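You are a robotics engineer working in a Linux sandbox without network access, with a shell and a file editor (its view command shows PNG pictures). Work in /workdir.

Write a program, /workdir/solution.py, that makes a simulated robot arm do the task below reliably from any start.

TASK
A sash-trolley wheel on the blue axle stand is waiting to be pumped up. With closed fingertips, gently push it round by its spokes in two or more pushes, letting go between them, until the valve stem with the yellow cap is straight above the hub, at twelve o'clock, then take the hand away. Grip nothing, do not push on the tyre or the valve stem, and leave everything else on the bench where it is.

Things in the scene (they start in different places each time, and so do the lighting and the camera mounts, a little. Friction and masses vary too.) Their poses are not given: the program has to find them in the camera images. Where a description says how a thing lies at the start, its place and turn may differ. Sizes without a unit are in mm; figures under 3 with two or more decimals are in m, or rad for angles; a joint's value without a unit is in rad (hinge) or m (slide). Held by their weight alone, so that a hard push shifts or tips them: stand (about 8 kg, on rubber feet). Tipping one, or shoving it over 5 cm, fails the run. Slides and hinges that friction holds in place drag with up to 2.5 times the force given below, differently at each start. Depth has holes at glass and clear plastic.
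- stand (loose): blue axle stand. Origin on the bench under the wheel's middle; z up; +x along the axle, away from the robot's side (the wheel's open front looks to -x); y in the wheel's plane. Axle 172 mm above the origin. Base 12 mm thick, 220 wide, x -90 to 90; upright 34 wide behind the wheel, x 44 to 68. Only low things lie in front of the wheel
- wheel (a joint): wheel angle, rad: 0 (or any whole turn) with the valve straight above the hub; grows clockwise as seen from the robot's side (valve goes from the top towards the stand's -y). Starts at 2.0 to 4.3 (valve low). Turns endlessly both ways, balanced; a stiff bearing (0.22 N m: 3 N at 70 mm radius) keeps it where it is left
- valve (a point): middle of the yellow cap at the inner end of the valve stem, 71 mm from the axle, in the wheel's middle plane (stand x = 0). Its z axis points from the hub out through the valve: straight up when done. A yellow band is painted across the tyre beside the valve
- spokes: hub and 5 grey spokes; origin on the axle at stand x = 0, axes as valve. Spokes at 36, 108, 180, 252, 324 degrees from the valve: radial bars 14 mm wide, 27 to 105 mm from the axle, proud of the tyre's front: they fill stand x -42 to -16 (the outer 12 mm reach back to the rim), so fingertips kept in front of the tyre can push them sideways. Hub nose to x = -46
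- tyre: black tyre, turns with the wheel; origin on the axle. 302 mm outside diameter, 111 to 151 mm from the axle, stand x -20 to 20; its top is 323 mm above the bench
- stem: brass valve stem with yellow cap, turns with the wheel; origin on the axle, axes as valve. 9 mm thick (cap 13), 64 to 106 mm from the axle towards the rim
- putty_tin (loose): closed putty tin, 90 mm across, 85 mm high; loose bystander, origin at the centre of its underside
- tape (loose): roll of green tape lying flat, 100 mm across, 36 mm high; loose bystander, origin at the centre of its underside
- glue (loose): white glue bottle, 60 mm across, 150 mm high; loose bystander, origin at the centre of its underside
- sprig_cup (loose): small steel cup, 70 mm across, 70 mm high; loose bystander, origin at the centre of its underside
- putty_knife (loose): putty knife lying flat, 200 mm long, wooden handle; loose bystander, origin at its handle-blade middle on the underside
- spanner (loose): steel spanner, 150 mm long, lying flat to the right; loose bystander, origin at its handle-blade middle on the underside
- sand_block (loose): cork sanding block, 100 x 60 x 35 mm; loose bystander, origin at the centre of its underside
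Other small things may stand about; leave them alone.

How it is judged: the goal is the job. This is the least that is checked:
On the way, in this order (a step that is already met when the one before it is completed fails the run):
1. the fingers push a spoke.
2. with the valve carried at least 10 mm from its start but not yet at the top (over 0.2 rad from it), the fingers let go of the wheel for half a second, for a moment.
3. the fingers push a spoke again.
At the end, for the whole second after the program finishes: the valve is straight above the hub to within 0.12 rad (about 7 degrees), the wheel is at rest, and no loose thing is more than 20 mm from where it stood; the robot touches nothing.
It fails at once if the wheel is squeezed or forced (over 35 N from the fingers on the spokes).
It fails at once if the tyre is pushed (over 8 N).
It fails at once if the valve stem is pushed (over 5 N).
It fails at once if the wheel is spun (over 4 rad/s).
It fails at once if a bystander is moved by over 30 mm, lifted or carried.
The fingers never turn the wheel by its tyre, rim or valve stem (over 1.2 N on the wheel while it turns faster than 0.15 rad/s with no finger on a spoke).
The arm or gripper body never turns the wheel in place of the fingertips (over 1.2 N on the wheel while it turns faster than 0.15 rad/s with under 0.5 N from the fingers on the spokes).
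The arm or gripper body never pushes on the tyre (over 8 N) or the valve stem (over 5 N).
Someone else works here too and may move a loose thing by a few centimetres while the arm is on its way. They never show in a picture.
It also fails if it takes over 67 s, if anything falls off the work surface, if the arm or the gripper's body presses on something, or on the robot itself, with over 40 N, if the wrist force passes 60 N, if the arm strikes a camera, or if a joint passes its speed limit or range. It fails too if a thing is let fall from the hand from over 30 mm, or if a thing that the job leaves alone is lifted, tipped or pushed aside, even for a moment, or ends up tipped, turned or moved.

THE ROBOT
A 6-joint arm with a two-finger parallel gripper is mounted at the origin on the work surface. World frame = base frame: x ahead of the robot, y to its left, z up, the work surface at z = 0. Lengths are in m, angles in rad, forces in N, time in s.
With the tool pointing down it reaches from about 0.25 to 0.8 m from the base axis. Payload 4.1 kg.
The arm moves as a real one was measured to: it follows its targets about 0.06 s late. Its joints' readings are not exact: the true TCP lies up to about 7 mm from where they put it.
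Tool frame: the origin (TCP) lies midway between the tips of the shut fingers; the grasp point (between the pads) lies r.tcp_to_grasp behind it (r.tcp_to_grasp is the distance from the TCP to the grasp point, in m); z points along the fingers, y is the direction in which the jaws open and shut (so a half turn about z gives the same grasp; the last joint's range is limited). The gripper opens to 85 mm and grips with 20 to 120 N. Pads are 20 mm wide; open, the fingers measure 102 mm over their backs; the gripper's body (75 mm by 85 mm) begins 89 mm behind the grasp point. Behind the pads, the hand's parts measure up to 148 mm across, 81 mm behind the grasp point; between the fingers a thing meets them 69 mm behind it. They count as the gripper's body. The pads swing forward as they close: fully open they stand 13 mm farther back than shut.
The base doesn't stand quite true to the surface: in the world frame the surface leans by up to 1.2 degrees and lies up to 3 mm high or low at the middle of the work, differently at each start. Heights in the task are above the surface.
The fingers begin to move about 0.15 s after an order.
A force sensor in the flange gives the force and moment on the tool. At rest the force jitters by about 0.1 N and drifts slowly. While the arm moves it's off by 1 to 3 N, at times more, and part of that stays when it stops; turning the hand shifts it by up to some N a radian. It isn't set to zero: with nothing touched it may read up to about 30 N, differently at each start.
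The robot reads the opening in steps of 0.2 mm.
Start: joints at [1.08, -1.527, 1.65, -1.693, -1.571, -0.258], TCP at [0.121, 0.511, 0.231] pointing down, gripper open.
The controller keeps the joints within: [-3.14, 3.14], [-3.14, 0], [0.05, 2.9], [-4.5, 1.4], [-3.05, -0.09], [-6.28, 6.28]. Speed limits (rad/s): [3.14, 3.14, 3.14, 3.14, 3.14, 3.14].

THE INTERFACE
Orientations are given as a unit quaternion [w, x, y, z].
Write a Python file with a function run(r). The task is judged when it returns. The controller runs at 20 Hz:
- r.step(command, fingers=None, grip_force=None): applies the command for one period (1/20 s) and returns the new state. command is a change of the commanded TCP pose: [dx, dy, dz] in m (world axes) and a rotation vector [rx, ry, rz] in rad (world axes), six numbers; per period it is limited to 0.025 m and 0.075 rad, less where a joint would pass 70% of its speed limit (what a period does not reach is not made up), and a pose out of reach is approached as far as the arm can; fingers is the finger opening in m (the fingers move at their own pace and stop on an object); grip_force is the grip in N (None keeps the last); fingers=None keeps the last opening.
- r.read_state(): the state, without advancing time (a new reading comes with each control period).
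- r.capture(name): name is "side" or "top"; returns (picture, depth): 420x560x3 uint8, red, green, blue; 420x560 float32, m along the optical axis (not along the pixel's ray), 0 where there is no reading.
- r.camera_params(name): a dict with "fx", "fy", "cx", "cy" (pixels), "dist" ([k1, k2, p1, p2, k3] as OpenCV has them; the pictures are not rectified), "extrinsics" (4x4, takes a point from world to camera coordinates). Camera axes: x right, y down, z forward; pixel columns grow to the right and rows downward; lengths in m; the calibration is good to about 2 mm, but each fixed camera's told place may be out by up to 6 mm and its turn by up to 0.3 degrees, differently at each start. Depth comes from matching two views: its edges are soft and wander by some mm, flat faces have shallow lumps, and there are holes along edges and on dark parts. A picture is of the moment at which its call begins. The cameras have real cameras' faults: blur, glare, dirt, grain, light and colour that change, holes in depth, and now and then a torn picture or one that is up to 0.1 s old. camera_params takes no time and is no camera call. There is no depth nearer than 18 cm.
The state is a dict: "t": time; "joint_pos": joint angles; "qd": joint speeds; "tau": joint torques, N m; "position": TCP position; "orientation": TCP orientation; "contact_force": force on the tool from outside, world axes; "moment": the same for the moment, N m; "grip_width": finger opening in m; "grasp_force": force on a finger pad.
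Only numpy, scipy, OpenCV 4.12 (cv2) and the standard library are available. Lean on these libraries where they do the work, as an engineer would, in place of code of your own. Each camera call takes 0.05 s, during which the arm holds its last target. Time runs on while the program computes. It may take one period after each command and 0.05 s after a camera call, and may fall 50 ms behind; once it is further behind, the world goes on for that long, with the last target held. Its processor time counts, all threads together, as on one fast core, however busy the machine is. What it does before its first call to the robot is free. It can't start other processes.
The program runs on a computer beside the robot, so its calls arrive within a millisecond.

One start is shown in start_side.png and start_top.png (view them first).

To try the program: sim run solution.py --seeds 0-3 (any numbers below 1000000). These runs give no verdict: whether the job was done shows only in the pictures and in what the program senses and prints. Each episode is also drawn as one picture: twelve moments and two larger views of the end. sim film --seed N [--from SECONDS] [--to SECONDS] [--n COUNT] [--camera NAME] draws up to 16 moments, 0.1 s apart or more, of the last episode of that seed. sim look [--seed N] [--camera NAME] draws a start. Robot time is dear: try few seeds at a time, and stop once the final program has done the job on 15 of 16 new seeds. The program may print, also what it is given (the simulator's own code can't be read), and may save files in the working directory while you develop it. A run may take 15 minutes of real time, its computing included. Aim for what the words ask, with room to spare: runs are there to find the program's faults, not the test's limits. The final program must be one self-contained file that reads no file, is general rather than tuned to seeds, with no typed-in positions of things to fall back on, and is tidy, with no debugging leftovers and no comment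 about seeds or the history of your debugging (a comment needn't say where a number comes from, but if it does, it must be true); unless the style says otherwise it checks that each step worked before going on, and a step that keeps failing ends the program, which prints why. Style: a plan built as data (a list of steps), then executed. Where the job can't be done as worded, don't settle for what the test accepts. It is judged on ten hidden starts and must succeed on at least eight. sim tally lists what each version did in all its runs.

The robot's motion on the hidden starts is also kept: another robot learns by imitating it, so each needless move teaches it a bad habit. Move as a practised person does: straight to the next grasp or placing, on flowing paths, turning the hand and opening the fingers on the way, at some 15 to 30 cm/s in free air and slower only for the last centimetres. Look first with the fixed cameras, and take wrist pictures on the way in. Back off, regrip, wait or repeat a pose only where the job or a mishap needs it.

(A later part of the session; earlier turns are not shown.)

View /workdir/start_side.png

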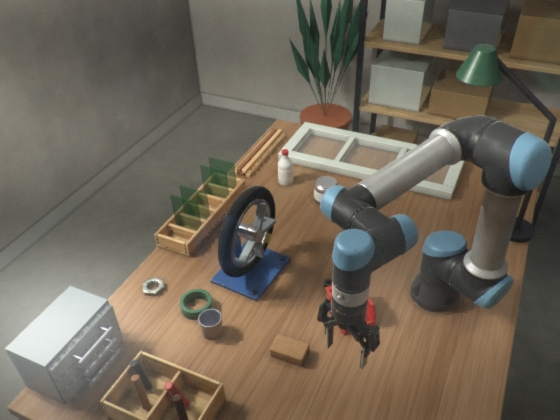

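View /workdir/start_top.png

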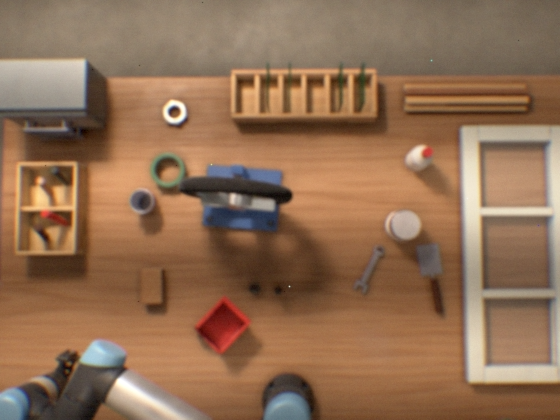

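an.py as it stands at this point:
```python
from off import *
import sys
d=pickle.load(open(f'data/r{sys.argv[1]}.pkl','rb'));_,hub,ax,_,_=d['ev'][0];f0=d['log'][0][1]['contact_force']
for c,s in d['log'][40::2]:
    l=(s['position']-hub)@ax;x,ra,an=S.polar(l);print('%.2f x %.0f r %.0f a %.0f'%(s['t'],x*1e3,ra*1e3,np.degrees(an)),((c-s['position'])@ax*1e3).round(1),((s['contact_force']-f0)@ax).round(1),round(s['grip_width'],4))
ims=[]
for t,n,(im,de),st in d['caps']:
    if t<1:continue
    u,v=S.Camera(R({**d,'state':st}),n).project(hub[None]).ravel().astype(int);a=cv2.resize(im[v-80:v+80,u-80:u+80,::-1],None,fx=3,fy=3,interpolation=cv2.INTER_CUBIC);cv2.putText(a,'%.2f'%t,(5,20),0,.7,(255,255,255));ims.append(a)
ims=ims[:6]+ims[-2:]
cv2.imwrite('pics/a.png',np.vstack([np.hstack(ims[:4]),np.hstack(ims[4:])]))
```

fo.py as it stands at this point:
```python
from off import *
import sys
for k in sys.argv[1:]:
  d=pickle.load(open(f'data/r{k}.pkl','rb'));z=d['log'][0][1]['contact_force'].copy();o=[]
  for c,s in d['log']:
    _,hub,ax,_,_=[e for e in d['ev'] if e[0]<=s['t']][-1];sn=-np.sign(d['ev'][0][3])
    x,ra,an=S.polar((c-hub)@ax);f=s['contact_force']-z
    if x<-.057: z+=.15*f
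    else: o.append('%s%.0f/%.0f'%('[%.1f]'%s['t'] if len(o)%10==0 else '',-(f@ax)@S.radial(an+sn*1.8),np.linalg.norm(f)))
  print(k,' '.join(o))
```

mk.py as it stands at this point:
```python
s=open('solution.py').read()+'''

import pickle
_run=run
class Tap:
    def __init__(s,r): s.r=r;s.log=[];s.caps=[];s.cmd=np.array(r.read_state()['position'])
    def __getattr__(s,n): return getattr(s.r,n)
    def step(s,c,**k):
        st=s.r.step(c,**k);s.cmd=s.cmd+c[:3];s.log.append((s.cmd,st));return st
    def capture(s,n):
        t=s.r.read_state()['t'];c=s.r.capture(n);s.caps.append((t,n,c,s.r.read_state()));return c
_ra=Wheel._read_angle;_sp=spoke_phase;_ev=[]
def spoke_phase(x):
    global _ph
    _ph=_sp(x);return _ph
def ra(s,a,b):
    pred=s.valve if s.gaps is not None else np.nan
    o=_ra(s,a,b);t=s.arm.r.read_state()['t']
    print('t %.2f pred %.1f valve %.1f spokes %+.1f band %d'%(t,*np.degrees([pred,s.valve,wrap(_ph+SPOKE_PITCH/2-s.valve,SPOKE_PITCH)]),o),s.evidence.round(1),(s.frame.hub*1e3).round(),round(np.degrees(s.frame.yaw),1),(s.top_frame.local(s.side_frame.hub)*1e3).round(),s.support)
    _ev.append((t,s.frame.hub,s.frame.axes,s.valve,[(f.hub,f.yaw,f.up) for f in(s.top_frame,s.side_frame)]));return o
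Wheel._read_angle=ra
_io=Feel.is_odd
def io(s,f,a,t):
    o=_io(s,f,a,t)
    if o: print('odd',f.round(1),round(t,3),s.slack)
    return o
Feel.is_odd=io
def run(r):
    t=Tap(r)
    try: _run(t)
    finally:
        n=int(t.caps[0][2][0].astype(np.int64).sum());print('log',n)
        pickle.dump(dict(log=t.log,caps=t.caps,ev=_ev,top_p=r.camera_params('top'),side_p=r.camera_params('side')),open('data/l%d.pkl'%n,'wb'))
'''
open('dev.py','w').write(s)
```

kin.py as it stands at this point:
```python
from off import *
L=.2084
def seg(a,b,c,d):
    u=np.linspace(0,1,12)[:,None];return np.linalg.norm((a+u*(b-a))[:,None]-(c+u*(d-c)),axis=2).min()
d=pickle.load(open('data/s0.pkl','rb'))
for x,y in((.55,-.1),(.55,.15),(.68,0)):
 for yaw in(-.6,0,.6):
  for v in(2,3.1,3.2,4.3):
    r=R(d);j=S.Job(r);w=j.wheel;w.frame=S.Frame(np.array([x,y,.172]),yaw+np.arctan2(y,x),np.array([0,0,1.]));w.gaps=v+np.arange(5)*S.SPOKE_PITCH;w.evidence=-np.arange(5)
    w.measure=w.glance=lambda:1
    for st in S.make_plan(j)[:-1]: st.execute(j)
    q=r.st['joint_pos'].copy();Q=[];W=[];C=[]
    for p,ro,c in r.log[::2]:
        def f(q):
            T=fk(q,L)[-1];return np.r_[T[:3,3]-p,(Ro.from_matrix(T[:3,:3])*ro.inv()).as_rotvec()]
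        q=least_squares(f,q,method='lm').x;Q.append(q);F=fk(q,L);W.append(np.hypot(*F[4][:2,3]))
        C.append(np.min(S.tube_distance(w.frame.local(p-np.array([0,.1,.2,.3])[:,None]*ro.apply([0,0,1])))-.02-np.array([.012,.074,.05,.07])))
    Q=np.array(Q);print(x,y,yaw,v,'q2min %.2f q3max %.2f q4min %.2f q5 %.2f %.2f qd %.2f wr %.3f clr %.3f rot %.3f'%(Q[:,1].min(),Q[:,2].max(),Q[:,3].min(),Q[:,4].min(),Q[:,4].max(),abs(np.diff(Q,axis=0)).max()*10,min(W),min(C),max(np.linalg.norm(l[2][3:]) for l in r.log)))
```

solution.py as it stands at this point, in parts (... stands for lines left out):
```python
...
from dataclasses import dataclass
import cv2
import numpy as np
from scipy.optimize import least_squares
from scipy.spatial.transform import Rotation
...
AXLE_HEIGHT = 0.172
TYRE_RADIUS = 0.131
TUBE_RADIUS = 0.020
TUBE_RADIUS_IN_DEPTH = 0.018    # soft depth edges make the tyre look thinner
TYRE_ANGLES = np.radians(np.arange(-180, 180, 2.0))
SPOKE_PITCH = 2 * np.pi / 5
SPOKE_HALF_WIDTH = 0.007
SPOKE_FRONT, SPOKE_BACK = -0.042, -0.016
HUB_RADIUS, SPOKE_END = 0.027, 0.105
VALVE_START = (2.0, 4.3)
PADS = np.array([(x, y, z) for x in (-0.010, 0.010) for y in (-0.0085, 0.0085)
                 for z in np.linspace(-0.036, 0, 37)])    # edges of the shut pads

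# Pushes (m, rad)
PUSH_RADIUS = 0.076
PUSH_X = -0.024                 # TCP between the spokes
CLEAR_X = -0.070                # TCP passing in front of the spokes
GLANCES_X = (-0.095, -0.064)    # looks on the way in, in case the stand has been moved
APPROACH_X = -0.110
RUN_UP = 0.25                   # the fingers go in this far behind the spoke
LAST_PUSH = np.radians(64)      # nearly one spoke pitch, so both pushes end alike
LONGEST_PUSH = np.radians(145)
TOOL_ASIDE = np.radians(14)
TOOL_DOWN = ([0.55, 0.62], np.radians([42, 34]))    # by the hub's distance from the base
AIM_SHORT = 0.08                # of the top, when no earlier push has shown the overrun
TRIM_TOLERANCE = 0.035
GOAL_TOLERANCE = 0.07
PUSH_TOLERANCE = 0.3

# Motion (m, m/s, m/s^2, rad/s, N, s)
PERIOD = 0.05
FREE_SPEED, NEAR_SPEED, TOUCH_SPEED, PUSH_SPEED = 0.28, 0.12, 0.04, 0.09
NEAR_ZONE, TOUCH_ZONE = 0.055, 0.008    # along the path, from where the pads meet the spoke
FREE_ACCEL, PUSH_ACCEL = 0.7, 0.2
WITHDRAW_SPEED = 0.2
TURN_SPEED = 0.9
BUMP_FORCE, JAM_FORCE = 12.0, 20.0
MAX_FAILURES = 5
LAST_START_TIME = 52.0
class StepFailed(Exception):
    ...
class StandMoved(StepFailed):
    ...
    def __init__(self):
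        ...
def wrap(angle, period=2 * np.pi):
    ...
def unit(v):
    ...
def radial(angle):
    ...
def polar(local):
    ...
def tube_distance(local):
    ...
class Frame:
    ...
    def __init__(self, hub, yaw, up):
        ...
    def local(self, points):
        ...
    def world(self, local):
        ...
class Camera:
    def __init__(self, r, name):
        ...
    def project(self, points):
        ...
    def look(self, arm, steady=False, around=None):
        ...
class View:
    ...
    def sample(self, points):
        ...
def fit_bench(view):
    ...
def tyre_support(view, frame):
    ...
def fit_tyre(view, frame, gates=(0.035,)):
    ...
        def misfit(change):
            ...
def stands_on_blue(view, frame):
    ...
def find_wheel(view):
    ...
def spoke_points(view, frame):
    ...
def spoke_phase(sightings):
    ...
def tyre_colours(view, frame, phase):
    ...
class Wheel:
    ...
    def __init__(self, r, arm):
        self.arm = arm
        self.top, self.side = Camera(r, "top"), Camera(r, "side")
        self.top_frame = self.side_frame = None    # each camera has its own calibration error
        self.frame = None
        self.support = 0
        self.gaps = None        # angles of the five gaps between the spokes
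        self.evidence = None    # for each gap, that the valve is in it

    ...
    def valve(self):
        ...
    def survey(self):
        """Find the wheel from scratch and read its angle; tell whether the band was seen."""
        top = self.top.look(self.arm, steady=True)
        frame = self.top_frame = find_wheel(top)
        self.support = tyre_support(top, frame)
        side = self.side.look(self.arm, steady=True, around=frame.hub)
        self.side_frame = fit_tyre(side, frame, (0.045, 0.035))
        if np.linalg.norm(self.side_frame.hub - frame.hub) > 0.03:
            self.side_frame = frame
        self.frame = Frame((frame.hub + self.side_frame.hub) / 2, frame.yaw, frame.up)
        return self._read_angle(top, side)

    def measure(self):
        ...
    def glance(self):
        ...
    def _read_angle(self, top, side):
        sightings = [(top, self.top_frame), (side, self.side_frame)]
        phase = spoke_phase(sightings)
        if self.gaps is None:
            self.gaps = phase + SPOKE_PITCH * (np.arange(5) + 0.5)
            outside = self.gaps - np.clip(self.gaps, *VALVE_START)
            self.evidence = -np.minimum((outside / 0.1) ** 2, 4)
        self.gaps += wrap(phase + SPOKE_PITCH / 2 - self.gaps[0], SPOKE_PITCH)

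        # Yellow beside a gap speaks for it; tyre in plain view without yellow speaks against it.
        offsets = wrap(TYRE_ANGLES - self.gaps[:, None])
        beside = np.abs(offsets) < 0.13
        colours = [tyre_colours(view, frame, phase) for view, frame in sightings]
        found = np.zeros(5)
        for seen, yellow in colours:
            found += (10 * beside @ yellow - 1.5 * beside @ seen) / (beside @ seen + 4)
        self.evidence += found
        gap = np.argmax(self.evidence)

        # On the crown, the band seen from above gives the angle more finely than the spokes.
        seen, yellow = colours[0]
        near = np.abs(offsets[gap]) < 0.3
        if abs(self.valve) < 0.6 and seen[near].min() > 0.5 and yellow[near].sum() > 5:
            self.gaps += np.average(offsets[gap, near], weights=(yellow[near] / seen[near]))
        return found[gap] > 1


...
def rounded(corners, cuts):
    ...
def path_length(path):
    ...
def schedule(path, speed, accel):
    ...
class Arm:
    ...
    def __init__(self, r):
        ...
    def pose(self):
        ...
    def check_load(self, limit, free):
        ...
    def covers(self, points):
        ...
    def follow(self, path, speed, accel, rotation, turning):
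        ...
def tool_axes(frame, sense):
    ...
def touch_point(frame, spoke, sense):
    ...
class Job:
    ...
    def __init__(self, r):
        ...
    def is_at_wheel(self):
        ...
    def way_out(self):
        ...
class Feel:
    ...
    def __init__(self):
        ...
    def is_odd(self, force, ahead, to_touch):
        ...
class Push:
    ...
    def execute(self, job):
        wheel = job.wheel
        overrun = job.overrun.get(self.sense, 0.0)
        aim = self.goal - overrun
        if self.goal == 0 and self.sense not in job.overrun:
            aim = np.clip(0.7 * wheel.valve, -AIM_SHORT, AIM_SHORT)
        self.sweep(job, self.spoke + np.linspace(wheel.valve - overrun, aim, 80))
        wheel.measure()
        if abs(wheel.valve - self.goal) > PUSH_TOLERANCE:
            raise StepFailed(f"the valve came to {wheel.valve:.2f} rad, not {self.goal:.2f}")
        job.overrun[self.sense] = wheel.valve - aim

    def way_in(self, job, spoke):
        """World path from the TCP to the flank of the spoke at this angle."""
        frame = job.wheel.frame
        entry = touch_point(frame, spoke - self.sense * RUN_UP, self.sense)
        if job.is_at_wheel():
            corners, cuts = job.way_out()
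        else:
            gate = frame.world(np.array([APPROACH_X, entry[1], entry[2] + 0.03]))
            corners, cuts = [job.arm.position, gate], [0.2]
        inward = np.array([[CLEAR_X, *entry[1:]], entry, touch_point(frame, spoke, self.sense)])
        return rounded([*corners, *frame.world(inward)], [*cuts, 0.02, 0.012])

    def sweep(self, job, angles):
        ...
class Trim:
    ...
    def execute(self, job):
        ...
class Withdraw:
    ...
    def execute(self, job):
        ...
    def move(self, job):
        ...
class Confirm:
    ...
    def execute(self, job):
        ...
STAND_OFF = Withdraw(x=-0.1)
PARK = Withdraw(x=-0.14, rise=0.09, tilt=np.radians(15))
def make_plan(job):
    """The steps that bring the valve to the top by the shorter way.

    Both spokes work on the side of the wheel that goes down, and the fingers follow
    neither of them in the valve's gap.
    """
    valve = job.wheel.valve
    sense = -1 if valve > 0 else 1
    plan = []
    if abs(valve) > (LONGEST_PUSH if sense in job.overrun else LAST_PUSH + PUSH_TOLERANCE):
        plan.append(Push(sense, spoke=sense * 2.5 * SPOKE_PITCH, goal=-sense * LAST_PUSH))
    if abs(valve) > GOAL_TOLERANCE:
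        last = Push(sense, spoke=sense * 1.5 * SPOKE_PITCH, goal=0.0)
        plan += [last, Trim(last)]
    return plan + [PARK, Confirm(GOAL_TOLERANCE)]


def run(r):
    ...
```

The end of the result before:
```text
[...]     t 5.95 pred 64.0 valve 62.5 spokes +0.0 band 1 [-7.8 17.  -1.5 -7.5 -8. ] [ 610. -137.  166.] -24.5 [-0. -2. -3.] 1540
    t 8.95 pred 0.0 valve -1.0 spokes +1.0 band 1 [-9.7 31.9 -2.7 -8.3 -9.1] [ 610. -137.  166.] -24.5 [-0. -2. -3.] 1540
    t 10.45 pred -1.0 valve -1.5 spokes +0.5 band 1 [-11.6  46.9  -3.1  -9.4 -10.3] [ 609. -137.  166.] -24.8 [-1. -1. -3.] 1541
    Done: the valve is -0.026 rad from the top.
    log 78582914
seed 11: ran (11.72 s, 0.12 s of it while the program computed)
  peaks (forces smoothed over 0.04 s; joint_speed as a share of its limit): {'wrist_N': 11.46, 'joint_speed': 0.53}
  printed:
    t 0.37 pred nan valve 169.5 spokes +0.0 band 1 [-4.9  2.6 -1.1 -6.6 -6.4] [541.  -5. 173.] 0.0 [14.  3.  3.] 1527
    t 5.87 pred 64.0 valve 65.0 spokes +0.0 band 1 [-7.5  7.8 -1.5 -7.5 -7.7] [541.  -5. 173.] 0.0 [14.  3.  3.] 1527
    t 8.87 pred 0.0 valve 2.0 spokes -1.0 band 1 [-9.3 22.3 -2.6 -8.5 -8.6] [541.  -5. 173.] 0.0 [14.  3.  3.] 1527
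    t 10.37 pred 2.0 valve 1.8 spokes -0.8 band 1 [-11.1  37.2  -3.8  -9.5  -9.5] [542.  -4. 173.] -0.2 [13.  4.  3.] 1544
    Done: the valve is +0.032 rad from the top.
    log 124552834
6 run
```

```bash
cd /workdir; python3 - <<'E'
s=open('solution.py').read()
def rep(a,b):
    global s
    assert a in s,a
    s=s.replace(a,b)
rep('PUSH_X = -0.024 ','PUSH_X = -0.022 ')
rep('AIM_SHORT = 0.08                # of the top, when no earlier push has shown the overrun\n','''AIM_SHORT = 0.012               # of the top: a shortfall is easier to mend than an overshoot
BLIND_AIM_SHORT = 0.09          # the same, when no earlier push has shown the overrun
DEEPER, DEEPEST = 0.005, 0.010  # extra reach after a push that lost its spoke
''')
rep('''        if self.goal == 0 and self.sense not in job.overrun:
            aim = np.clip(0.7 * wheel.valve, -AIM_SHORT, AIM_SHORT)
''','''        if self.goal == 0:
            short = AIM_SHORT if self.sense in job.overrun else BLIND_AIM_SHORT
            aim += np.clip(0.7 * wheel.valve, -short, short)
''')
rep('''> PUSH_TOLERANCE:
            raise''','''> PUSH_TOLERANCE:
            wheel.extra_reach = min(wheel.extra_reach + DEEPER, DEEPEST)
            raise''')
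rep('''        self.support = 0
''','''        self.extra_reach = 0.0  # along the axle, added to what the cameras say
        self.support = 0        # depth points on the tyre in the surveyed view from above
''')
rep('''        self.frame = Frame((frame.hub + self.side_frame.hub) / 2, frame.yaw, frame.up)
''','''        hub = (frame.hub + self.side_frame.hub) / 2 + self.extra_reach * frame.axes[:, 0]
        self.frame = Frame(hub, frame.yaw, frame.up)
''')
rep('''    if abs(valve) > (LONGEST_PUSH if sense in job.overrun else LAST_PUSH + PUSH_TOLERANCE):''','''    if abs(valve) > (LONGEST_PUSH if sense in job.overrun else VALVE_START[0] - PUSH_TOLERANCE):''')
rep('''neither of them in the valve's gap.
''','''neither of them in the valve's gap. The first push is left out when an earlier plan
    has already brought the valve within reach of the last.
''')
open('solution.py','w').write(s)
E
sed -i 's/((.55,-.1),(.55,.15),(.68,0))/((.51,-.15),(.53,0),(.51,.18))/; s/(-.6,0,.6)/(-.6,0,.25,.5)/' kin.py
python3 kin.py | awk '{print $1,$2,$3,$4,"q3",$8,"qd",$15,"wr",$17,"q2",$6,"clr",$19}' | sort -k8 -r | head -8
python3 an.py 6 | sed -n 10,40p; python3 fo.py 8 9
```

```text
0.51 -0.15 0 3.1 q3 2.60 qd 2.60 wr 0.140 q2 -2.79 clr 0.000
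0.51 -0.15 0.5 3.2 q3 2.47 qd 2.49 wr 0.142 q2 -2.79 clr 0.000
0.51 -0.15 0.25 3.1 q3 2.57 qd 2.33 wr 0.155 q2 -2.67 clr 0.000
0.51 -0.15 0.5 4.3 q3 2.44 qd 2.28 wr 0.149 q2 -2.73 clr 0.000
0.51 -0.15 0.25 4.3 q3 2.55 qd 2.25 wr 0.142 q2 -2.80 clr 0.000
0.51 -0.15 0.5 2 q3 2.47 qd 2.18 wr 0.170 q2 -2.60 clr 0.000
0.51 -0.15 0.25 2 q3 2.57 qd 2.11 wr 0.158 q2 -2.68 clr 0.000
0.51 -0.15 0.5 3.1 q3 2.47 qd 2.06 wr 0.179 q2 -2.55 clr 0.000
3.47 x -30 r 78 a 19 [4.3 3.2 0.9] [ 3.2 -5.1  3.3] 0.0
3.57 x -25 r 77 a 15 [0.6 3.  1. ] [ 2.4 -5.   2.6] 0.0
3.67 x -24 r 77 a 11 [-0.   2.1  0.6] [ 0.9 -4.9  2.5] 0.0
3.77 x -24 r 78 a 8 [-0.   2.1  0.5] [ 1.6 -4.9  3.3] 0.0
3.87 x -24 r 78 a 5 [-0.   2.2  0.2] [ 1.9 -4.4  1.6] 0.0
3.97 x -24 r 78 a 2 [-0.   2.4  0.1] [ 2.3 -7.3  2.1] -0.0
4.07 x -24 r 78 a -1 [-0.   4.   0.1] [  1.2 -10.7   2.1] -0.0
4.17 x -24 r 78 a -5 [-0.   5.2 -0.3] [  1.  -11.3   0.7] -0.0
4.27 x -24 r 78 a -11 [ 0.   5.7 -0.8] [  0.4 -10.9   2.1] -0.0
4.37 x -24 r 77 a -18 [ 0.   5.6 -1.3] [  1.  -10.5   0.4] -0.0
4.47 x -24 r 77 a -25 [ 0.   5.4 -1.9] [ -0.4 -12.4   1.1] -0.0
4.57 x -24 r 77 a -31 [ 0.   5.1 -2.4] [ -0.3 -12.7   2.8] -0.0
4.67 x -24 r 77 a -38 [-0.   4.7 -3. ] [ -0.8 -12.9   4.3] -0.0
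4.77 x -24 r 77 a -44 [-0.1  4.3 -3.6] [ -1.3 -13.4   4.6] -0.0
4.87 x -24 r 77 a -51 [-0.1  3.8 -4.1] [ -1.1 -11.8   5. ] -0.0
4.97 x -24 r 77 a -57 [-0.2  3.2 -4.6] [ -1.7 -11.7   6.4] -0.0
5.07 x -24 r 77 a -64 [-0.2  2.8 -4.9] [ -1.7 -11.3   7.1] -0.0
5.17 x -24 r 77 a -71 [-0.3  2.3 -5.3] [ -1.1 -10.7   7.9] -0.0
5.27 x -24 r 77 a -77 [-0.4  1.7 -5.6] [ -1.7 -10.3   8. ] 0.0
5.37 x -24 r 77 a -84 [-0.4  1.1 -5.8] [  0.  -10.5   9.2] 0.0
5.47 x -24 r 77 a -90 [-0.4  0.5 -5.1] [ 1.  -9.5 10.2] 0.0
5.57 x -24 r 77 a -95 [-0.5  0.2 -4. ] [ 2.1 -9.4 10.2] 0.0
5.67 x -24 r 77 a -99 [-0.5  0.1 -2.9] [ 1.7 -7.9 10.6] 0.0
5.77 x -23 r 77 a -101 [-0.5  0.3 -1.8] [ 0.7 -8.  10.8] 0.0
5.97 x -24 r 78 a -102 [-1.   0.5  0. ] [ 3.5 -6.6  8.2] 0.0
6.07 x -26 r 78 a -100 [-1.9  0.6  3.8] [ 2.3 -4.2  2.4] 0.0
6.17 x -31 r 77 a -95 [-5.7 -1.1  6.1] [ 3.3 -4.3  2.2] 0.0
6.27 x -43 r 74 a -86 [-8.8 -2.2  8.4] [ 2.7 -4.3  3.9] 0.0
6.37 x -58 r 73 a -74 [-7.1 -3.   7.6] [ 0.9 -4.   3.1] 0.0
6.47 x -68 r 71 a -62 [-2.1 -6.5  7.5] [ 1.  -4.   1.9] 0.0
6.57 x -70 r 69 a -46 [-0.  -9.   8.6] [ 1.9 -4.9  2.4] 0.0
8 [3.0]-1/2 0/1 0/2 1/1 -1/2 0/2 -0/1 -0/1 -1/2 0/1 [3.5]-1/1 -0/1 -0/1 0/1 0/1 1/1 0/1 9/10 7/8 6/7 [4.0]7/7 7/8 6/7 5/7 6/7 7/8 6/8 7/9 6/9 7/10 [4.5]7/10 19/21 4/6 -0/1 -0/2 -0/2 -1/3 -1/3 2/3 -1/1 [6.4]-0/1 1/1 0/1 1/1 1/2 -0/3 1/2 0/2 -0/1 0/1 [6.9]1/1 0/1 1/1 -0/1 -0/1 -0/1 1/1 7/7 6/7 9/11 [7.4]6/7 7/7 7/8 7/7 7/7 7/7 7/7 7/7 8/9 7/8 [7.9]7/8 7/9 6/8 5/8 6/8 6/10 6/8 5/8 6/8 5/8 [8.5]6/9 7/9 7/10 7/9 7/9 7/8 6/7 6/7 6/7 7/8 [9.1]5/7 2/3 -1/2 -1/2 1/3 1/2 -2/2
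9 [3.4]-1/2 -1/3 0/1 -0/1 0/0 1/1 2/2 0/2 -1/2 2/2 [3.9]9/10 6/8 5/7 5/8 5/8 7/9 7/8 7/9 7/9 6/8 [4.4]6/7 6/8 6/8 7/8 6/9 6/8 7/9 7/10 6/8 7/8 [4.9]7/8 1/1 1/2 -0/0 -1/1 -1/1 -1/1 -1/3 -0/1 -1/1 [5.9]-0/1 -1/1 -1/1 -1/2 -1/2 -1/1 1/1 0/1 -1/1 8/10 [6.9]5/7 6/7 6/8 6/7 6/7 5/7 5/7 5/7 5/7 5/7 [7.4]4/7 5/6 4/6 4/6 5/6 5/6 4/5 -1/1 -3/3 -2/2 [8.0]-1/2 -2/2 -0/3 -1/1 -1/1 -0/1 -0/0 -0/2 0/1 -0/1 [9.0]-0/1 -1/1 0/1 -1/1 1/1 3/3 7/8 5/7 5/8 6/9 [9.5]6/9 7/9 7/9 7/9 6/9 6/8 7/9 8/10 7/9 5/7 [10.0]5/7 6/8 6/8 7/8 5/6 5/6 6/7 5/6 4/6 4/5 [10.5]4/5 5/6 3/4 1/1 -1/2 0/2 -1/3 0/2 -2/2
```

```bash
cd /workdir; python3 - <<'E'
s=open('solution.py').read()
def rep(a,b):
    global s
    assert a in s,a
    s=s.replace(a,b)
rep('''            corners, cuts = [job.arm.position, gate], [0.2]
''','''            swing = (job.arm.position + gate) / 2
            swing[:2] *= max(SWING_RADIUS / np.hypot(*swing[:2]), 1)
            swing = frame.world(np.minimum(frame.local(swing), [APPROACH_X - 0.02, np.inf, np.inf]))
            corners, cuts = [job.arm.position, swing, gate], [0.3, 0.15]
''')
rep('APPROACH_X = -0.110\n','APPROACH_X = -0.105\nSWING_RADIUS = 0.47             # the way to the wheel bends round the robot\'s base\n')
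rep('([0.55, 0.62], np.radians([42, 34]))','([0.53, 0.62], np.radians([44, 34]))')
open('solution.py','w').write(s)
E
python3 kin.py | awk '{print $1,$2,$3,$4,"q3",$8,"qd",$15,"wr",$17,"q2",$6,"clr",$19}' | sort -k8 -r | head -5
python3 mk.py
cat dev.py - > f1.py <<'E'
# fault: the hidden valve is guessed in the wrong gap, and the last push overshoots
_s=Wheel.survey
def sv(s):
    first=s.gaps is None;o=_s(s)
    if first: s.evidence[2]+=.5
    return o
Wheel.survey=sv
_e=Push.execute;_n=[0]
def ex(s,j):
    if s.goal==0 and not _n[0]:
        _n[0]=1;j.overrun[s.sense]=j.overrun.get(s.sense,0)-.13
    _e(s,j)
Push.execute=ex
E
sim run f1.py --seeds 3
```

```text
0.53 0 0.5 2 q3 2.45 qd 1.69 wr 0.215 q2 -2.42 clr -0.002
0.53 0 0.5 3.2 q3 2.44 qd 1.69 wr 0.181 q2 -2.56 clr -0.002
0.51 0.18 0.5 2 q3 2.45 qd 1.68 wr 0.261 q2 -2.25 clr -0.001
0.51 -0.15 0.5 3.2 q3 2.45 qd 1.68 wr 0.174 q2 -2.59 clr -0.002
0.53 0 0.25 3.1 q3 2.55 qd 1.66 wr 0.242 q2 -2.31 clr -0.002
seed 3: stopped at 19.62 s: the program stopped with an error, or used up its computing time (19.62 s, 0.22 s of it while the program computed)
  peaks (forces smoothed over 0.04 s; joint_speed as a share of its limit): {'wrist_N': 8.29, 'joint_speed': 0.53}; upsets: ['stand was moved 25 mm at 3.0 s']
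  printed:
    Traceback (most recent call last):
      File "/workdir/f1.py", line 722, in run
        pickle.dump(dict(log=t.log,caps=t.caps,ev=_ev,top_p=r.camera_params('top'),side_p=r.camera_params('side')),open('data/l%d.pkl'%n,'wb'))
        ~~~~~~~~~~~^^^^^^^^^^^^^^^^^^^^^^^^^^^^^^^^^^^^^^^^^^^^^^^^^^^^^^^^^^^^^^^^^^^^^^^^^^^^^^^^^^^^^^^^^^^^^^^^^^^^^^^^^^^^^^^^^^^^^^^^^^^^
    OSError: [Errno 27] File too large
    t 0.35 pred nan valve 140.5 spokes -0.0 band 0 [-4.4  0.   0.  -5.4 -6.6] [611.  -7. 180.] 22.6 [1. 3. 3.] 1509
    Step failed: the stand has been moved.
    t 3.81 pred -147.5 valve -147.0 spokes +0.0 band 0 [-4.9  0.   0.5 -7.1 -9.2] [599.  15. 179.] 22.4 [3. 3. 1.] 1611
    t 6.71 pred -64.0 valve -144.5 spokes +0.0 band 0 [-4.9  0.  -1.3 -9.6 -9.3] [599.  15. 179.] 22.4 [3. 3. 1.] 1611
    Step failed: the valve came to -2.52 rad, not -1.12.
    t 7.87 pred -144.5 valve -143.5 spokes +0.0 band 0 [ -4.9   0.   -3.1 -12.1  -9.4] [604.  16. 179.] 22.4 [1. 1. 2.] 1545
    t 10.92 pred -64.0 valve -72.5 spokes -0.0 band 1 [ -4.9   9.6  -5.7 -12.2  -9.4] [604.  16. 179.] 22.4 [1. 1. 2.] 1545
    odd [-5.1  3.3  4.8] 0.016 0
    t 14.07 pred -0.7 valve 6.7 spokes -1.2 band 1 [ -7.2  22.6  -5.7 -12.2  -9.4] [604.  16. 179.] 22.4 [1. 1. 2.] 1545
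    Step failed: the push left the valve 0.12 rad from the top.
    t 15.22 pred 6.7 valve 6.2 spokes +0.3 band 1 [ -9.4  35.3  -5.7 -12.2  -9.4] [603.  16. 179.] 22.3 [1. 3. 3.] 1632
    t 17.22 pred 4.3 valve 6.4 spokes +1.1 band 1 [-11.7  47.6  -5.7 -12.2  -9.4] [603.  16. 179.] 22.3 [1. 3. 3.] 1632
    t 17.77 pred 6.4 valve 2.0 spokes +1.0 band 1 [-13.9  61.4  -5.7 -12.2  -9.4] [603.  16. 179.] 22.3 [1. 3. 3.] 1632
    t 18.12 pred 2.0 valve 0.0 spokes -0.0 band 1 [-15.7  75.5  -5.8 -12.2  -9.4] [603.  16. 179.] 22.3 [1. 3. 3.] 1632
    t 19.62 pred 0.0 valve 0.0 spokes -0.0 band 1 [-17.5  89.4  -5.9 -12.2  -9.4] [603.  16. 179.] 22.4 [1. 2. 1.] 1536
    Done: the valve is +0.000 rad from the top.
    log 72766557
seed 3 drawn, picture: /workdir/pics/film_20_3.png
1 run
```

```bash
cd /workdir; rm -f data/l*.pkl; python3 - <<'E'
s=open('solution.py').read()
def rep(a,b):
    global s
    assert a in s,a
    s=s.replace(a,b)
rep('''        self.frame = Frame(hub, frame.yaw, frame.up)
''','''        hub[2] = 0.6 * AXLE_HEIGHT + 0.4 * hub[2]    # the bench is truer than the cameras
        self.frame = Frame(hub, frame.yaw, frame.up)
''')
rep('''        self.sweep(job, self.spoke +''','''        valve_was_known = wheel.evidence.max() > BAND_SEEN
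        self.sweep(job, self.spoke +''')
rep('''            wheel.extra_reach = min(''','''            if valve_was_known:
                wheel.extra_reach = min(''')
rep('found[gap] > 1','found[gap] > BAND_SEEN')
rep('VALVE_START = (2.0, 4.3)\n','VALVE_START = (2.0, 4.3)\nBAND_SEEN = 1.0                 # evidence that counts as a sighting of the yellow band\n')
open('solution.py','w').write(s)
E
awk 'length>100' solution.py; sed -n '1,70p;255,700p' solution.py; sim run solution.py --seeds 100-103
```

```text
"""Push a wheel round by its spokes until its valve stands at twelve o'clock.

The fixed cameras give the wheel's pose (a torus fitted to the depth), the phase of
the spokes (depth) and the gap that holds the valve (the yellow band). From these a
list of steps is planned: push the spoke opposite the valve most of the way, let go,
push the next spoke the rest, withdraw. Each step checks its result; after a failed
check the wheel is surveyed again and the rest of the job is planned anew.

The wheel frame has its origin on the hub, x along the axle away from the robot and
z up. Angles round the axle run clockwise from the top, as the robot sees them.
"""
from dataclasses import dataclass

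import cv2
import numpy as np
from scipy.optimize import least_squares
from scipy.spatial.transform import Rotation

# Wheel and fingers (m, rad)
AXLE_HEIGHT = 0.172
TYRE_RADIUS = 0.131
TUBE_RADIUS = 0.020
TUBE_RADIUS_IN_DEPTH = 0.018    # soft depth edges make the tyre look thinner
TYRE_ANGLES = np.radians(np.arange(-180, 180, 2.0))
SPOKE_PITCH = 2 * np.pi / 5
SPOKE_HALF_WIDTH = 0.007
SPOKE_FRONT, SPOKE_BACK = -0.042, -0.016
HUB_RADIUS, SPOKE_END = 0.027, 0.105
VALVE_START = (2.0, 4.3)
BAND_SEEN = 1.0                 # evidence that counts as a sighting of the yellow band
PADS = np.array([(x, y, z) for x in (-0.010, 0.010) for y in (-0.0085, 0.0085)
                 for z in np.linspace(-0.036, 0, 37)])    # edges of the shut pads

# Pushes (m, rad)
PUSH_RADIUS = 0.076
PUSH_X = -0.022                 # TCP between the spokes
CLEAR_X = -0.070                # TCP passing in front of the spokes
GLANCES_X = (-0.095, -0.064)    # looks on the way in, in case the stand has been moved
APPROACH_X = -0.105
SWING_RADIUS = 0.47             # the way to the wheel bends round the robot's base
RUN_UP = 0.25                   # the fingers go in this far behind the spoke
LAST_PUSH = np.radians(64)      # nearly one spoke pitch, so both pushes end alike
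LONGEST_PUSH = np.radians(145)
TOOL_ASIDE = np.radians(14)
TOOL_DOWN = ([0.53, 0.62], np.radians([44, 34]))    # by the hub's distance from the base
AIM_SHORT = 0.012               # of the top: a shortfall is easier to mend than an overshoot
BLIND_AIM_SHORT = 0.09          # the same, when no earlier push has shown the overrun
DEEPER, DEEPEST = 0.005, 0.010  # extra reach after a push that lost its spoke
TRIM_TOLERANCE = 0.035
GOAL_TOLERANCE = 0.07
PUSH_TOLERANCE = 0.3

# Motion (m, m/s, m/s^2, rad/s, N, s)
PERIOD = 0.05
FREE_SPEED, NEAR_SPEED, TOUCH_SPEED, PUSH_SPEED = 0.28, 0.12, 0.04, 0.09
NEAR_ZONE, TOUCH_ZONE = 0.055, 0.008    # along the path, from where the pads meet the spoke
FREE_ACCEL, PUSH_ACCEL = 0.7, 0.2
WITHDRAW_SPEED = 0.2
TURN_SPEED = 0.9
BUMP_FORCE, JAM_FORCE = 12.0, 20.0
MAX_FAILURES = 5
LAST_START_TIME = 52.0


class StepFailed(Exception):
    """A step's check showed that it did not work."""


class StandMoved(StepFailed):
    """The stand is no longer where the plan took it to be."""
    votes = np.zeros(len(phases))
    for view, frame in sightings:
        _, radius, angle = polar(spoke_points(view, frame)[:, None])
        offset = wrap(angle - phases, SPOKE_PITCH)
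        # The points lie on the flank that is turned to the camera.
        _, slant, bearing = polar(unit(frame.local(view.camera.centre)))
        flank = SPOKE_HALF_WIDTH * slant * np.sin(bearing - angle + offset)
        votes += np.exp(-0.5 * ((radius * offset - flank) / 0.006) ** 2).sum(axis=0)
    if votes.max() < 1.5 * np.median(votes) + 15:
        raise StepFailed("the spokes cannot be made out")
    return phases[np.argmax(votes)]


def tyre_colours(view, frame, phase):
    """Round the tyre, at TYRE_ANGLES: the area in view, and the part of it that is yellow."""
    across = np.linspace(0, 2 * np.pi, 16, endpoint=False)[:, None]
    outward = radial(TYRE_ANGLES)[:, None]
    normals = np.cos(across) * outward + np.sin(across) * [1, 0, 0]
    surface = TYRE_RADIUS * outward + TUBE_RADIUS * normals
    sight = unit(frame.local(view.camera.centre) - surface)
    area = np.sum(normals * sight, axis=-1)
    facing = (area > 0.3) & (np.cos(across.T) > -0.5)    # the rim covers the inner side
    rows, surface, sight, area = np.nonzero(facing)[0], surface[facing], sight[facing], area[facing]

    rays = surface[:, None] + np.arange(0.01, 0.3, 0.01)[:, None] * sight[:, None]
    x, radius, angle = polar(rays)
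    in_spoke = radius * np.abs(wrap(angle - phase, SPOKE_PITCH)) < SPOKE_HALF_WIDTH
    in_spoke &= (x > SPOKE_FRONT) & (x < SPOKE_BACK) & (radius < SPOKE_END)
    in_hub = (radius < HUB_RADIUS) & (np.abs(x) < -SPOKE_FRONT)
    hidden = np.any(in_spoke | in_hub | (tube_distance(rays) < TUBE_RADIUS), axis=1)

    colour, in_front = view.sample(frame.world(surface))
    area = area * ~(hidden | (in_front > 0.05))
    spokes = spoke_points(view, frame)
    if len(spokes) > 30:    # white balance on the grey spokes
        grey = np.median(view.sample(frame.world(spokes))[0], axis=0) + 1
        colour *= grey.mean() / grey
    low, high = colour[:, :2].min(axis=1), colour[:, :2].max(axis=1)
    yellow = np.interp((2 * low - high - colour[:, 2]) / (high + 30), [0.10, 0.22], [0, 1])
    return (np.bincount(rows, area, len(TYRE_ANGLES)),
            np.bincount(rows, area * yellow, len(TYRE_ANGLES)))


class Wheel:
    """What is known of the wheel: its frame, and the angle of the valve."""

    def __init__(self, r, arm):
        self.arm = arm
        self.top, self.side = Camera(r, "top"), Camera(r, "side")
        self.top_frame = self.side_frame = None    # each camera has its own calibration error
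        self.frame = None
        self.extra_reach = 0.0  # along the axle, added to what the cameras say
        self.support = 0        # depth points on the tyre in the surveyed view from above
        self.gaps = None        # angles of the five gaps between the spokes
        self.evidence = None    # for each gap, that the valve is in it

    @property
    def valve(self):
        return wrap(self.gaps[np.argmax(self.evidence)])

    def survey(self):
        """Find the wheel from scratch and read its angle; tell whether the band was seen."""
        top = self.top.look(self.arm, steady=True)
        frame = self.top_frame = find_wheel(top)
        self.support = tyre_support(top, frame)
        side = self.side.look(self.arm, steady=True, around=frame.hub)
        self.side_frame = fit_tyre(side, frame, (0.045, 0.035))
        if np.linalg.norm(self.side_frame.hub - frame.hub) > 0.03:
            self.side_frame = frame
        hub = (frame.hub + self.side_frame.hub) / 2 + self.extra_reach * frame.axes[:, 0]
        hub[2] = 0.6 * AXLE_HEIGHT + 0.4 * hub[2]    # the bench is truer than the cameras
        self.frame = Frame(hub, frame.yaw, frame.up)
        return self._read_angle(top, side)

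    def measure(self):
        """Read the wheel's angle again."""
        side = self.side.look(self.arm, around=self.frame.hub)
        self._read_angle(self.glance(), side)

    def glance(self):
        """A view from above that shows the stand in its place; a second picture settles doubt."""
        for _ in range(2):
            view = self.top.look(self.arm, around=self.frame.hub)
            now = fit_tyre(view, self.top_frame)
            if (np.linalg.norm((now.hub - self.top_frame.hub)[:2]) < 0.005
                    and abs(now.yaw - self.top_frame.yaw) < 0.05
                    and tyre_support(view, now) > 0.6 * self.support):
                return view
        raise StandMoved()

    def _read_angle(self, top, side):
        sightings = [(top, self.top_frame), (side, self.side_frame)]
        phase = spoke_phase(sightings)
        if self.gaps is None:
            self.gaps = phase + SPOKE_PITCH * (np.arange(5) + 0.5)
            outside = self.gaps - np.clip(self.gaps, *VALVE_START)
            self.evidence = -np.minimum((outside / 0.1) ** 2, 4)
        self.gaps += wrap(phase + SPOKE_PITCH / 2 - self.gaps[0], SPOKE_PITCH)

        # Yellow beside a gap speaks for it; tyre in plain view without yellow speaks against it.
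        offsets = wrap(TYRE_ANGLES - self.gaps[:, None])
        beside = np.abs(offsets) < 0.13
        colours = [tyre_colours(view, frame, phase) for view, frame in sightings]
        found = np.zeros(5)
        for seen, yellow in colours:
            found += (10 * beside @ yellow - 1.5 * beside @ seen) / (beside @ seen + 4)
        self.evidence += found
        gap = np.argmax(self.evidence)

        # On the crown, the band seen from above gives the angle more finely than the spokes.
        seen, yellow = colours[0]
        near = np.abs(offsets[gap]) < 0.3
        if abs(self.valve) < 0.6 and seen[near].min() > 0.5 and yellow[near].sum() > 5:
            self.gaps += np.average(offsets[gap, near], weights=(yellow[near] / seen[near]))
        return found[gap] > BAND_SEEN


# -------------------------------------------------------------------- motion

def rounded(corners, cuts):
    """Dense path through corners; each inner one is rounded from its cut's distance."""
    u = np.linspace(0, 1, 40)[:, None]
    knots = [corners[0]]
    for corner, after, cut, next_cut in zip(corners[1:], corners[2:], cuts, [*cuts[1:], 0]):
        back, ahead = knots[-1] - corner, after - corner
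        back = back * min(cut / (np.linalg.norm(back) + 1e-9), 1)
        ahead = ahead * min(cut / (np.linalg.norm(ahead) + 1e-9), cut / (cut + next_cut))
        knots.extend(corner + (1 - u) ** 2 * back + u ** 2 * ahead)
    knots = np.array([*knots, corners[-1]])
    along = path_length(knots)
    even = np.linspace(0, along[-1], int(along[-1] / 0.002) + 3)
    return np.column_stack([np.interp(even, along, axis) for axis in knots.T])


def path_length(path):
    return np.append(0, np.cumsum(np.linalg.norm(np.diff(path, axis=0), axis=1)))


def schedule(path, speed, accel):
    """Fractional index into the path for each period, from rest to rest, within the limits."""
    gaps = np.diff(path_length(path)) + 1e-9
    headings = np.diff(path, axis=0) / gaps[:, None]
    bend = np.linalg.norm(np.diff(headings, axis=0), axis=1) / gaps[1:]
    speed = np.minimum(speed, np.pad(np.sqrt(1.5 * FREE_ACCEL / (bend + 1e-6)), 1))
    gain = 2 * np.broadcast_to(accel, len(path))[1:] * gaps
    for i in range(len(gaps)):
        speed[i + 1] = min(speed[i + 1], np.sqrt(speed[i] ** 2 + gain[i]))
    for i in reversed(range(len(gaps))):
        speed[i] = min(speed[i], np.sqrt(speed[i + 1] ** 2 + gain[i]))
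    times = np.append(0, np.cumsum(2 * gaps / (speed[1:] + speed[:-1])))
    ticks = np.linspace(0, times[-1], int(times[-1] / PERIOD) + 2)[1:]
    return np.interp(ticks, times, np.arange(len(path)))


class Arm:
    """Keeps the commanded TCP pose and moves it along paths, with the fingers shut."""

    def __init__(self, r):
        self.r = r
        self.position, self.rotation = self.pose()
        self.force_zero = np.array(r.read_state()["contact_force"])

    def pose(self):
        state = self.r.read_state()
        return np.array(state["position"]), Rotation.from_quat(np.roll(state["orientation"], -1))

    def check_load(self, limit, free):
        """The force on the hand, if within the limit. In free air the zero follows the drift."""
        force = self.r.read_state()["contact_force"] - self.force_zero
        if np.linalg.norm(force) > limit:
            raise StepFailed(f"the hand met {np.linalg.norm(force):.0f} N")
        if free:
            self.force_zero += 0.15 * force
        return force

    def covers(self, points):
        """Which world points lie in a cone round the hand."""
        position, rotation = self.pose()
        offsets = points - position
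        behind = offsets @ rotation.apply([0, 0, -1])
        aside_squared = np.einsum("ij,ij->i", offsets, offsets) - behind ** 2
        radius = np.minimum(0.025 + 0.55 * behind, 0.09)
        return (behind > -0.012) & (aside_squared < radius ** 2)

    def follow(self, path, speed, accel, rotation, turning):
        """Move along the path, turning to `rotation` between the two indices in `turning`.

        Yields the index nearest to the commanded point, after each period.
        """
        start = self.rotation
        turn = (rotation * start.inv()).as_rotvec()
        along = path_length(path)
        share = np.interp(along, along[list(turning)], [0, 1])
        share = 0.5 * share + 0.5 * share ** 2 * (3 - 2 * share)
        turn_per_metre = np.linalg.norm(turn) * np.gradient(share, along)
        speed = np.minimum(speed, TURN_SPEED / np.maximum(turn_per_metre, 1e-6))
        table = np.column_stack([path, share])
        for index in schedule(path, speed, accel):
            row = np.array([np.interp(index, np.arange(len(path)), column) for column in table.T])
            target = Rotation.from_rotvec(row[3] * turn) * start
            twist = (target * self.rotation.inv()).as_rotvec()
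            self.r.step(np.append(row[:3] - self.position, twist), fingers=0.0)
            self.position, self.rotation = row[:3], target
            yield round(index)


def tool_axes(frame, sense):
    """Tool axes in the wheel frame for pushing clockwise (+1) or anticlockwise (-1).

    The fingers lean into the push, so that their tips meet the spoke and the wrist
    stays clear of bench and base; the wide side of the hand lies parallel to the wheel.
    """
    down = np.interp(np.hypot(*frame.hub[:2]), *TOOL_DOWN)
    z = np.array([np.cos(down) * np.cos(TOOL_ASIDE),
                  -sense * np.cos(down) * np.sin(TOOL_ASIDE), -np.sin(down)])
    y = unit(np.cross(z, [1, 0, 0]))
    return np.column_stack([np.cross(y, z), y, z])


def touch_point(frame, spoke, sense):
    """Wheel-frame TCP at which the pads lie against the spoke at this angle."""
    ahead = radial(spoke + sense * np.pi / 2)
    pads = PADS @ tool_axes(frame, sense).T
    reach = np.max(pads[pads[:, 0] + PUSH_X > SPOKE_FRONT] @ ahead)
    return PUSH_RADIUS * radial(spoke) - (SPOKE_HALF_WIDTH + reach) * ahead + [PUSH_X, 0, 0]


# ---------------------------------------------------------------------- plan

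class Job:
    """The state that the steps share."""

    def __init__(self, r):
        self.arm = Arm(r)
        self.wheel = Wheel(r, self.arm)
        self.overrun = {}            # by sense: angle reached minus angle aimed at
        self.relief = np.zeros(3)    # world move that takes the pads off the spoke

    def is_at_wheel(self):
        return np.linalg.norm(self.arm.position - self.wheel.frame.hub) < 0.3

    def way_out(self):
        """World corners from the TCP to in front of the spokes, and their cuts."""
        arm, frame = self.arm, self.wheel.frame
        depth = frame.local(arm.position)[0] - CLEAR_X
        if depth < 0.005:
            return [arm.position], []
        pointing = arm.rotation.apply([0, 0, 1])
        back = -pointing * depth / max(pointing @ frame.axes[:, 0], 0.5)
        free = arm.position + self.relief
        return [arm.position, free + 0.1 * back, free + back], [0.006, 0.016]


class Feel:
    """Watches the force during a push for signs that the spoke is not where it should be."""

    def __init__(self):
        self.force = np.zeros(3)
        self.slack = 0    # periods in a row without the spoke's resistance
        self.quiet = 0    # periods until the next report

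    def is_odd(self, force, ahead, to_touch):
        jolt = np.linalg.norm(force - self.force)
        self.force = force
        self.slack = self.slack + 1 if -force @ ahead < 1.3 else 0
        self.quiet -= 1
        early = TOUCH_ZONE < to_touch < NEAR_ZONE and np.linalg.norm(force) > 5
        upset = to_touch < -1.5 * TOUCH_ZONE and (jolt > 6 or self.slack >= 2)
        if (early or upset) and self.quiet <= 0:
            self.quiet = 6
            return True
        return False


@dataclass
class Push:
    """Reach behind a spoke and carry it round until the valve is at `goal`."""
    sense: int      # +1 clockwise, -1 anticlockwise
    spoke: float    # angle of the spoke from the valve
    goal: float

    def execute(self, job):
        wheel = job.wheel
        overrun = job.overrun.get(self.sense, 0.0)
        aim = self.goal - overrun
        if self.goal == 0:
            short = AIM_SHORT if self.sense in job.overrun else BLIND_AIM_SHORT
            aim += np.clip(0.7 * wheel.valve, -short, short)
        valve_was_known = wheel.evidence.max() > BAND_SEEN
        self.sweep(job, self.spoke + np.linspace(wheel.valve - overrun, aim, 80))
        wheel.measure()
        if abs(wheel.valve - self.goal) > PUSH_TOLERANCE:
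            if valve_was_known:
                wheel.extra_reach = min(wheel.extra_reach + DEEPER, DEEPEST)
            raise StepFailed(f"the valve came to {wheel.valve:.2f} rad, not {self.goal:.2f}")
        job.overrun[self.sense] = wheel.valve - aim

    def way_in(self, job, spoke):
        """World path from the TCP to the flank of the spoke at this angle."""
        frame = job.wheel.frame
        entry = touch_point(frame, spoke - self.sense * RUN_UP, self.sense)
        if job.is_at_wheel():
            corners, cuts = job.way_out()
        else:
            gate = frame.world(np.array([APPROACH_X, entry[1], entry[2] + 0.03]))
            swing = (job.arm.position + gate) / 2
            swing[:2] *= max(SWING_RADIUS / np.hypot(*swing[:2]), 1)
            swing = frame.world(np.minimum(frame.local(swing), [APPROACH_X - 0.02, np.inf, np.inf]))
            corners, cuts = [job.arm.position, swing, gate], [0.3, 0.15]
        inward = np.array([[CLEAR_X, *entry[1:]], entry, touch_point(frame, spoke, self.sense)])
        return rounded([*corners, *frame.world(inward)], [*cuts, 0.02, 0.012])

    def sweep(self, job, angles):
        """One flowing motion in to the spoke and round with it through the angles."""
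        arm, wheel, frame = job.arm, job.wheel, job.wheel.frame
        reach = self.way_in(job, angles[0])
        arc = frame.world(np.array([touch_point(frame, a, self.sense) for a in angles[1:]]))
        path, touch = np.vstack([reach, arc]), len(reach) - 1
        to_touch = path_length(reach)[-1] - path_length(path)
        zones = [to_touch > NEAR_ZONE, to_touch > TOUCH_ZONE, to_touch > -TOUCH_ZONE]
        speed = np.select(zones, [FREE_SPEED, NEAR_SPEED, TOUCH_SPEED], PUSH_SPEED)
        accel = np.where(to_touch > 0, FREE_ACCEL, PUSH_ACCEL)
        x = frame.local(path)[:, 0]
        free = x < CLEAR_X + 0.012
        limit = np.where(free | (zones[1] & ~zones[0]), BUMP_FORCE, JAM_FORCE)
        glances = [np.flatnonzero(x < mark)[-1] for mark in GLANCES_X if x.min() < mark]
        rotation = Rotation.from_matrix(frame.axes @ tool_axes(frame, self.sense))
        turning = np.flatnonzero(x < max(x.min(), CLEAR_X) + 0.01)[[0, -1]]

        gaps, feel, before = wheel.gaps, Feel(), 0
        for index in arm.follow(path, speed, accel, rotation, turning):
            spoke = angles[max(index - touch, 0)]
            ahead = frame.axes @ radial(spoke + self.sense * np.pi / 2)
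            if to_touch[index] < NEAR_ZONE:
                wheel.gaps, job.relief = gaps + spoke - angles[0], -0.006 * ahead
            force = arm.check_load(limit[index], free[index])
            if (feel.is_odd(force, ahead, to_touch[index])
                    or any(before < mark <= index for mark in glances)):
                wheel.glance()
            before = index


@dataclass
class Trim:
    """If the last push left the valve short of the top, press on without letting go."""
    push: Push

    def execute(self, job):
        arm, wheel, sense = job.arm, job.wheel, self.push.sense
        for _ in range(2):
            short = -sense * wheel.valve
            if short < TRIM_TOLERANCE:
                break
            ahead = wheel.frame.axes @ radial(self.push.spoke + sense * (np.pi - short) / 2)
            path = np.linspace(arm.position, arm.position + short * PUSH_RADIUS * ahead, 9)
            for _ in arm.follow(path, TOUCH_SPEED, PUSH_ACCEL, arm.rotation, (0, -1)):
                arm.check_load(JAM_FORCE, free=False)
            wheel.measure()
        if abs(wheel.valve) > GOAL_TOLERANCE:
            raise StepFailed(f"the push left the valve {wheel.valve:.2f} rad from the top")


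@dataclass
class Withdraw:
    """Take the fingers off the spoke and back to wheel-frame `x`, rising and tilting down."""
    x: float
    rise: float = 0.0
    tilt: float = 0.0

    def execute(self, job):
        self.move(job)
        if job.wheel.frame.local(job.arm.pose()[0])[0] > CLEAR_X:
            raise StepFailed("the hand has not come clear of the wheel")

    def move(self, job):
        arm, frame = job.arm, job.wheel.frame
        if frame is None or not job.is_at_wheel() or frame.local(arm.position)[0] < self.x + 0.02:
            return
        corners, cuts = job.way_out()
        _, y, z = frame.local(corners[-1])
        path = rounded(corners + [frame.world(np.array([self.x, y, z + self.rise]))], cuts)
        rotation = Rotation.from_rotvec(self.tilt * frame.axes[:, 1]) * arm.rotation
        clear = np.argmax(frame.local(path)[:, 0] < CLEAR_X + 0.01)
        for _ in arm.follow(path, WITHDRAW_SPEED, FREE_ACCEL, rotation, (clear, -1)):
            pass


@dataclass
class Confirm:
    """See that the yellow band is at the top."""
    tolerance: float

    def execute(self, job):
        if not job.wheel.survey():
            raise StepFailed("the yellow band is not in view")
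        if abs(job.wheel.valve) > self.tolerance:
            raise StepFailed(f"the valve is {job.wheel.valve:.2f} rad from the top")


STAND_OFF = Withdraw(x=-0.1)
PARK = Withdraw(x=-0.14, rise=0.09, tilt=np.radians(15))


def make_plan(job):
    """The steps that bring the valve to the top by the shorter way.

    Both spokes work on the side of the wheel that goes down, and the fingers follow
    neither of them in the valve's gap. The first push is left out when an earlier plan
    has already brought the valve within reach of the last.
    """
    valve = job.wheel.valve
    sense = -1 if valve > 0 else 1
    plan = []
    if abs(valve) > (LONGEST_PUSH if sense in job.overrun else VALVE_START[0] - PUSH_TOLERANCE):
        plan.append(Push(sense, spoke=sense * 2.5 * SPOKE_PITCH, goal=-sense * LAST_PUSH))
    if abs(valve) > GOAL_TOLERANCE:
        last = Push(sense, spoke=sense * 1.5 * SPOKE_PITCH, goal=0.0)
        plan += [last, Trim(last)]
    return plan + [PARK, Confirm(GOAL_TOLERANCE)]


def run(r):
    job = Job(r)
    for _ in range(MAX_FAILURES):
        try:
            job.wheel.survey()
            for step in make_plan(job):
                step.execute(job)
        except StepFailed as failure:
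            print(f"Step failed: {failure}.")
            if not isinstance(failure, StandMoved):
                STAND_OFF.move(job)
            if r.read_state()["t"] > LAST_START_TIME:
                break
        else:
            print(f"Done: the valve is {job.wheel.valve:+.3f} rad from the top.")
            return
    print("Giving up: the steps above keep failing.")
    PARK.move(job)
seed 100: ran (11.06 s, 0.06 s of it while the program computed)
  peaks (forces smoothed over 0.04 s; joint_speed as a share of its limit): {'wrist_N': 12.04, 'joint_speed': 0.48}
  printed:
    Done: the valve is -0.019 rad from the top.
seed 101: ran (11.77 s, 0.07 s of it while the program computed)
  peaks (forces smoothed over 0.04 s; joint_speed as a share of its limit): {'wrist_N': 11.03, 'joint_speed': 0.51}
  printed:
    Done: the valve is -0.015 rad from the top.
seed 102: ran (13.92 s, 0.07 s of it while the program computed)
  peaks (forces smoothed over 0.04 s; joint_speed as a share of its limit): {'wrist_N': 11.13, 'joint_speed': 0.46}; upsets: ['stand was moved 26 mm at 3.7 s']
  printed:
    Step failed: the stand has been moved.
    Done: the valve is +0.003 rad from the top.
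seed 103: ran (14.66 s, 0.06 s of it while the program computed)
  peaks (forces smoothed over 0.04 s; joint_speed as a share of its limit): {'wrist_N': 6.42, 'joint_speed': 0.58}; upsets: ['stand was moved 18 mm at 2.8 s']
  printed:
    Step failed: the stand has been moved.
    Done: the valve is -0.016 rad from the top.
seed 100 drawn, picture: /workdir/pics/film_24_100.png
seed 101 drawn, picture: /workdir/pics/film_24_101.png
seed 102 drawn, picture: /workdir/pics/film_24_102.png
seed 103 drawn, picture: /workdir/pics/film_24_103.png
4 run
```

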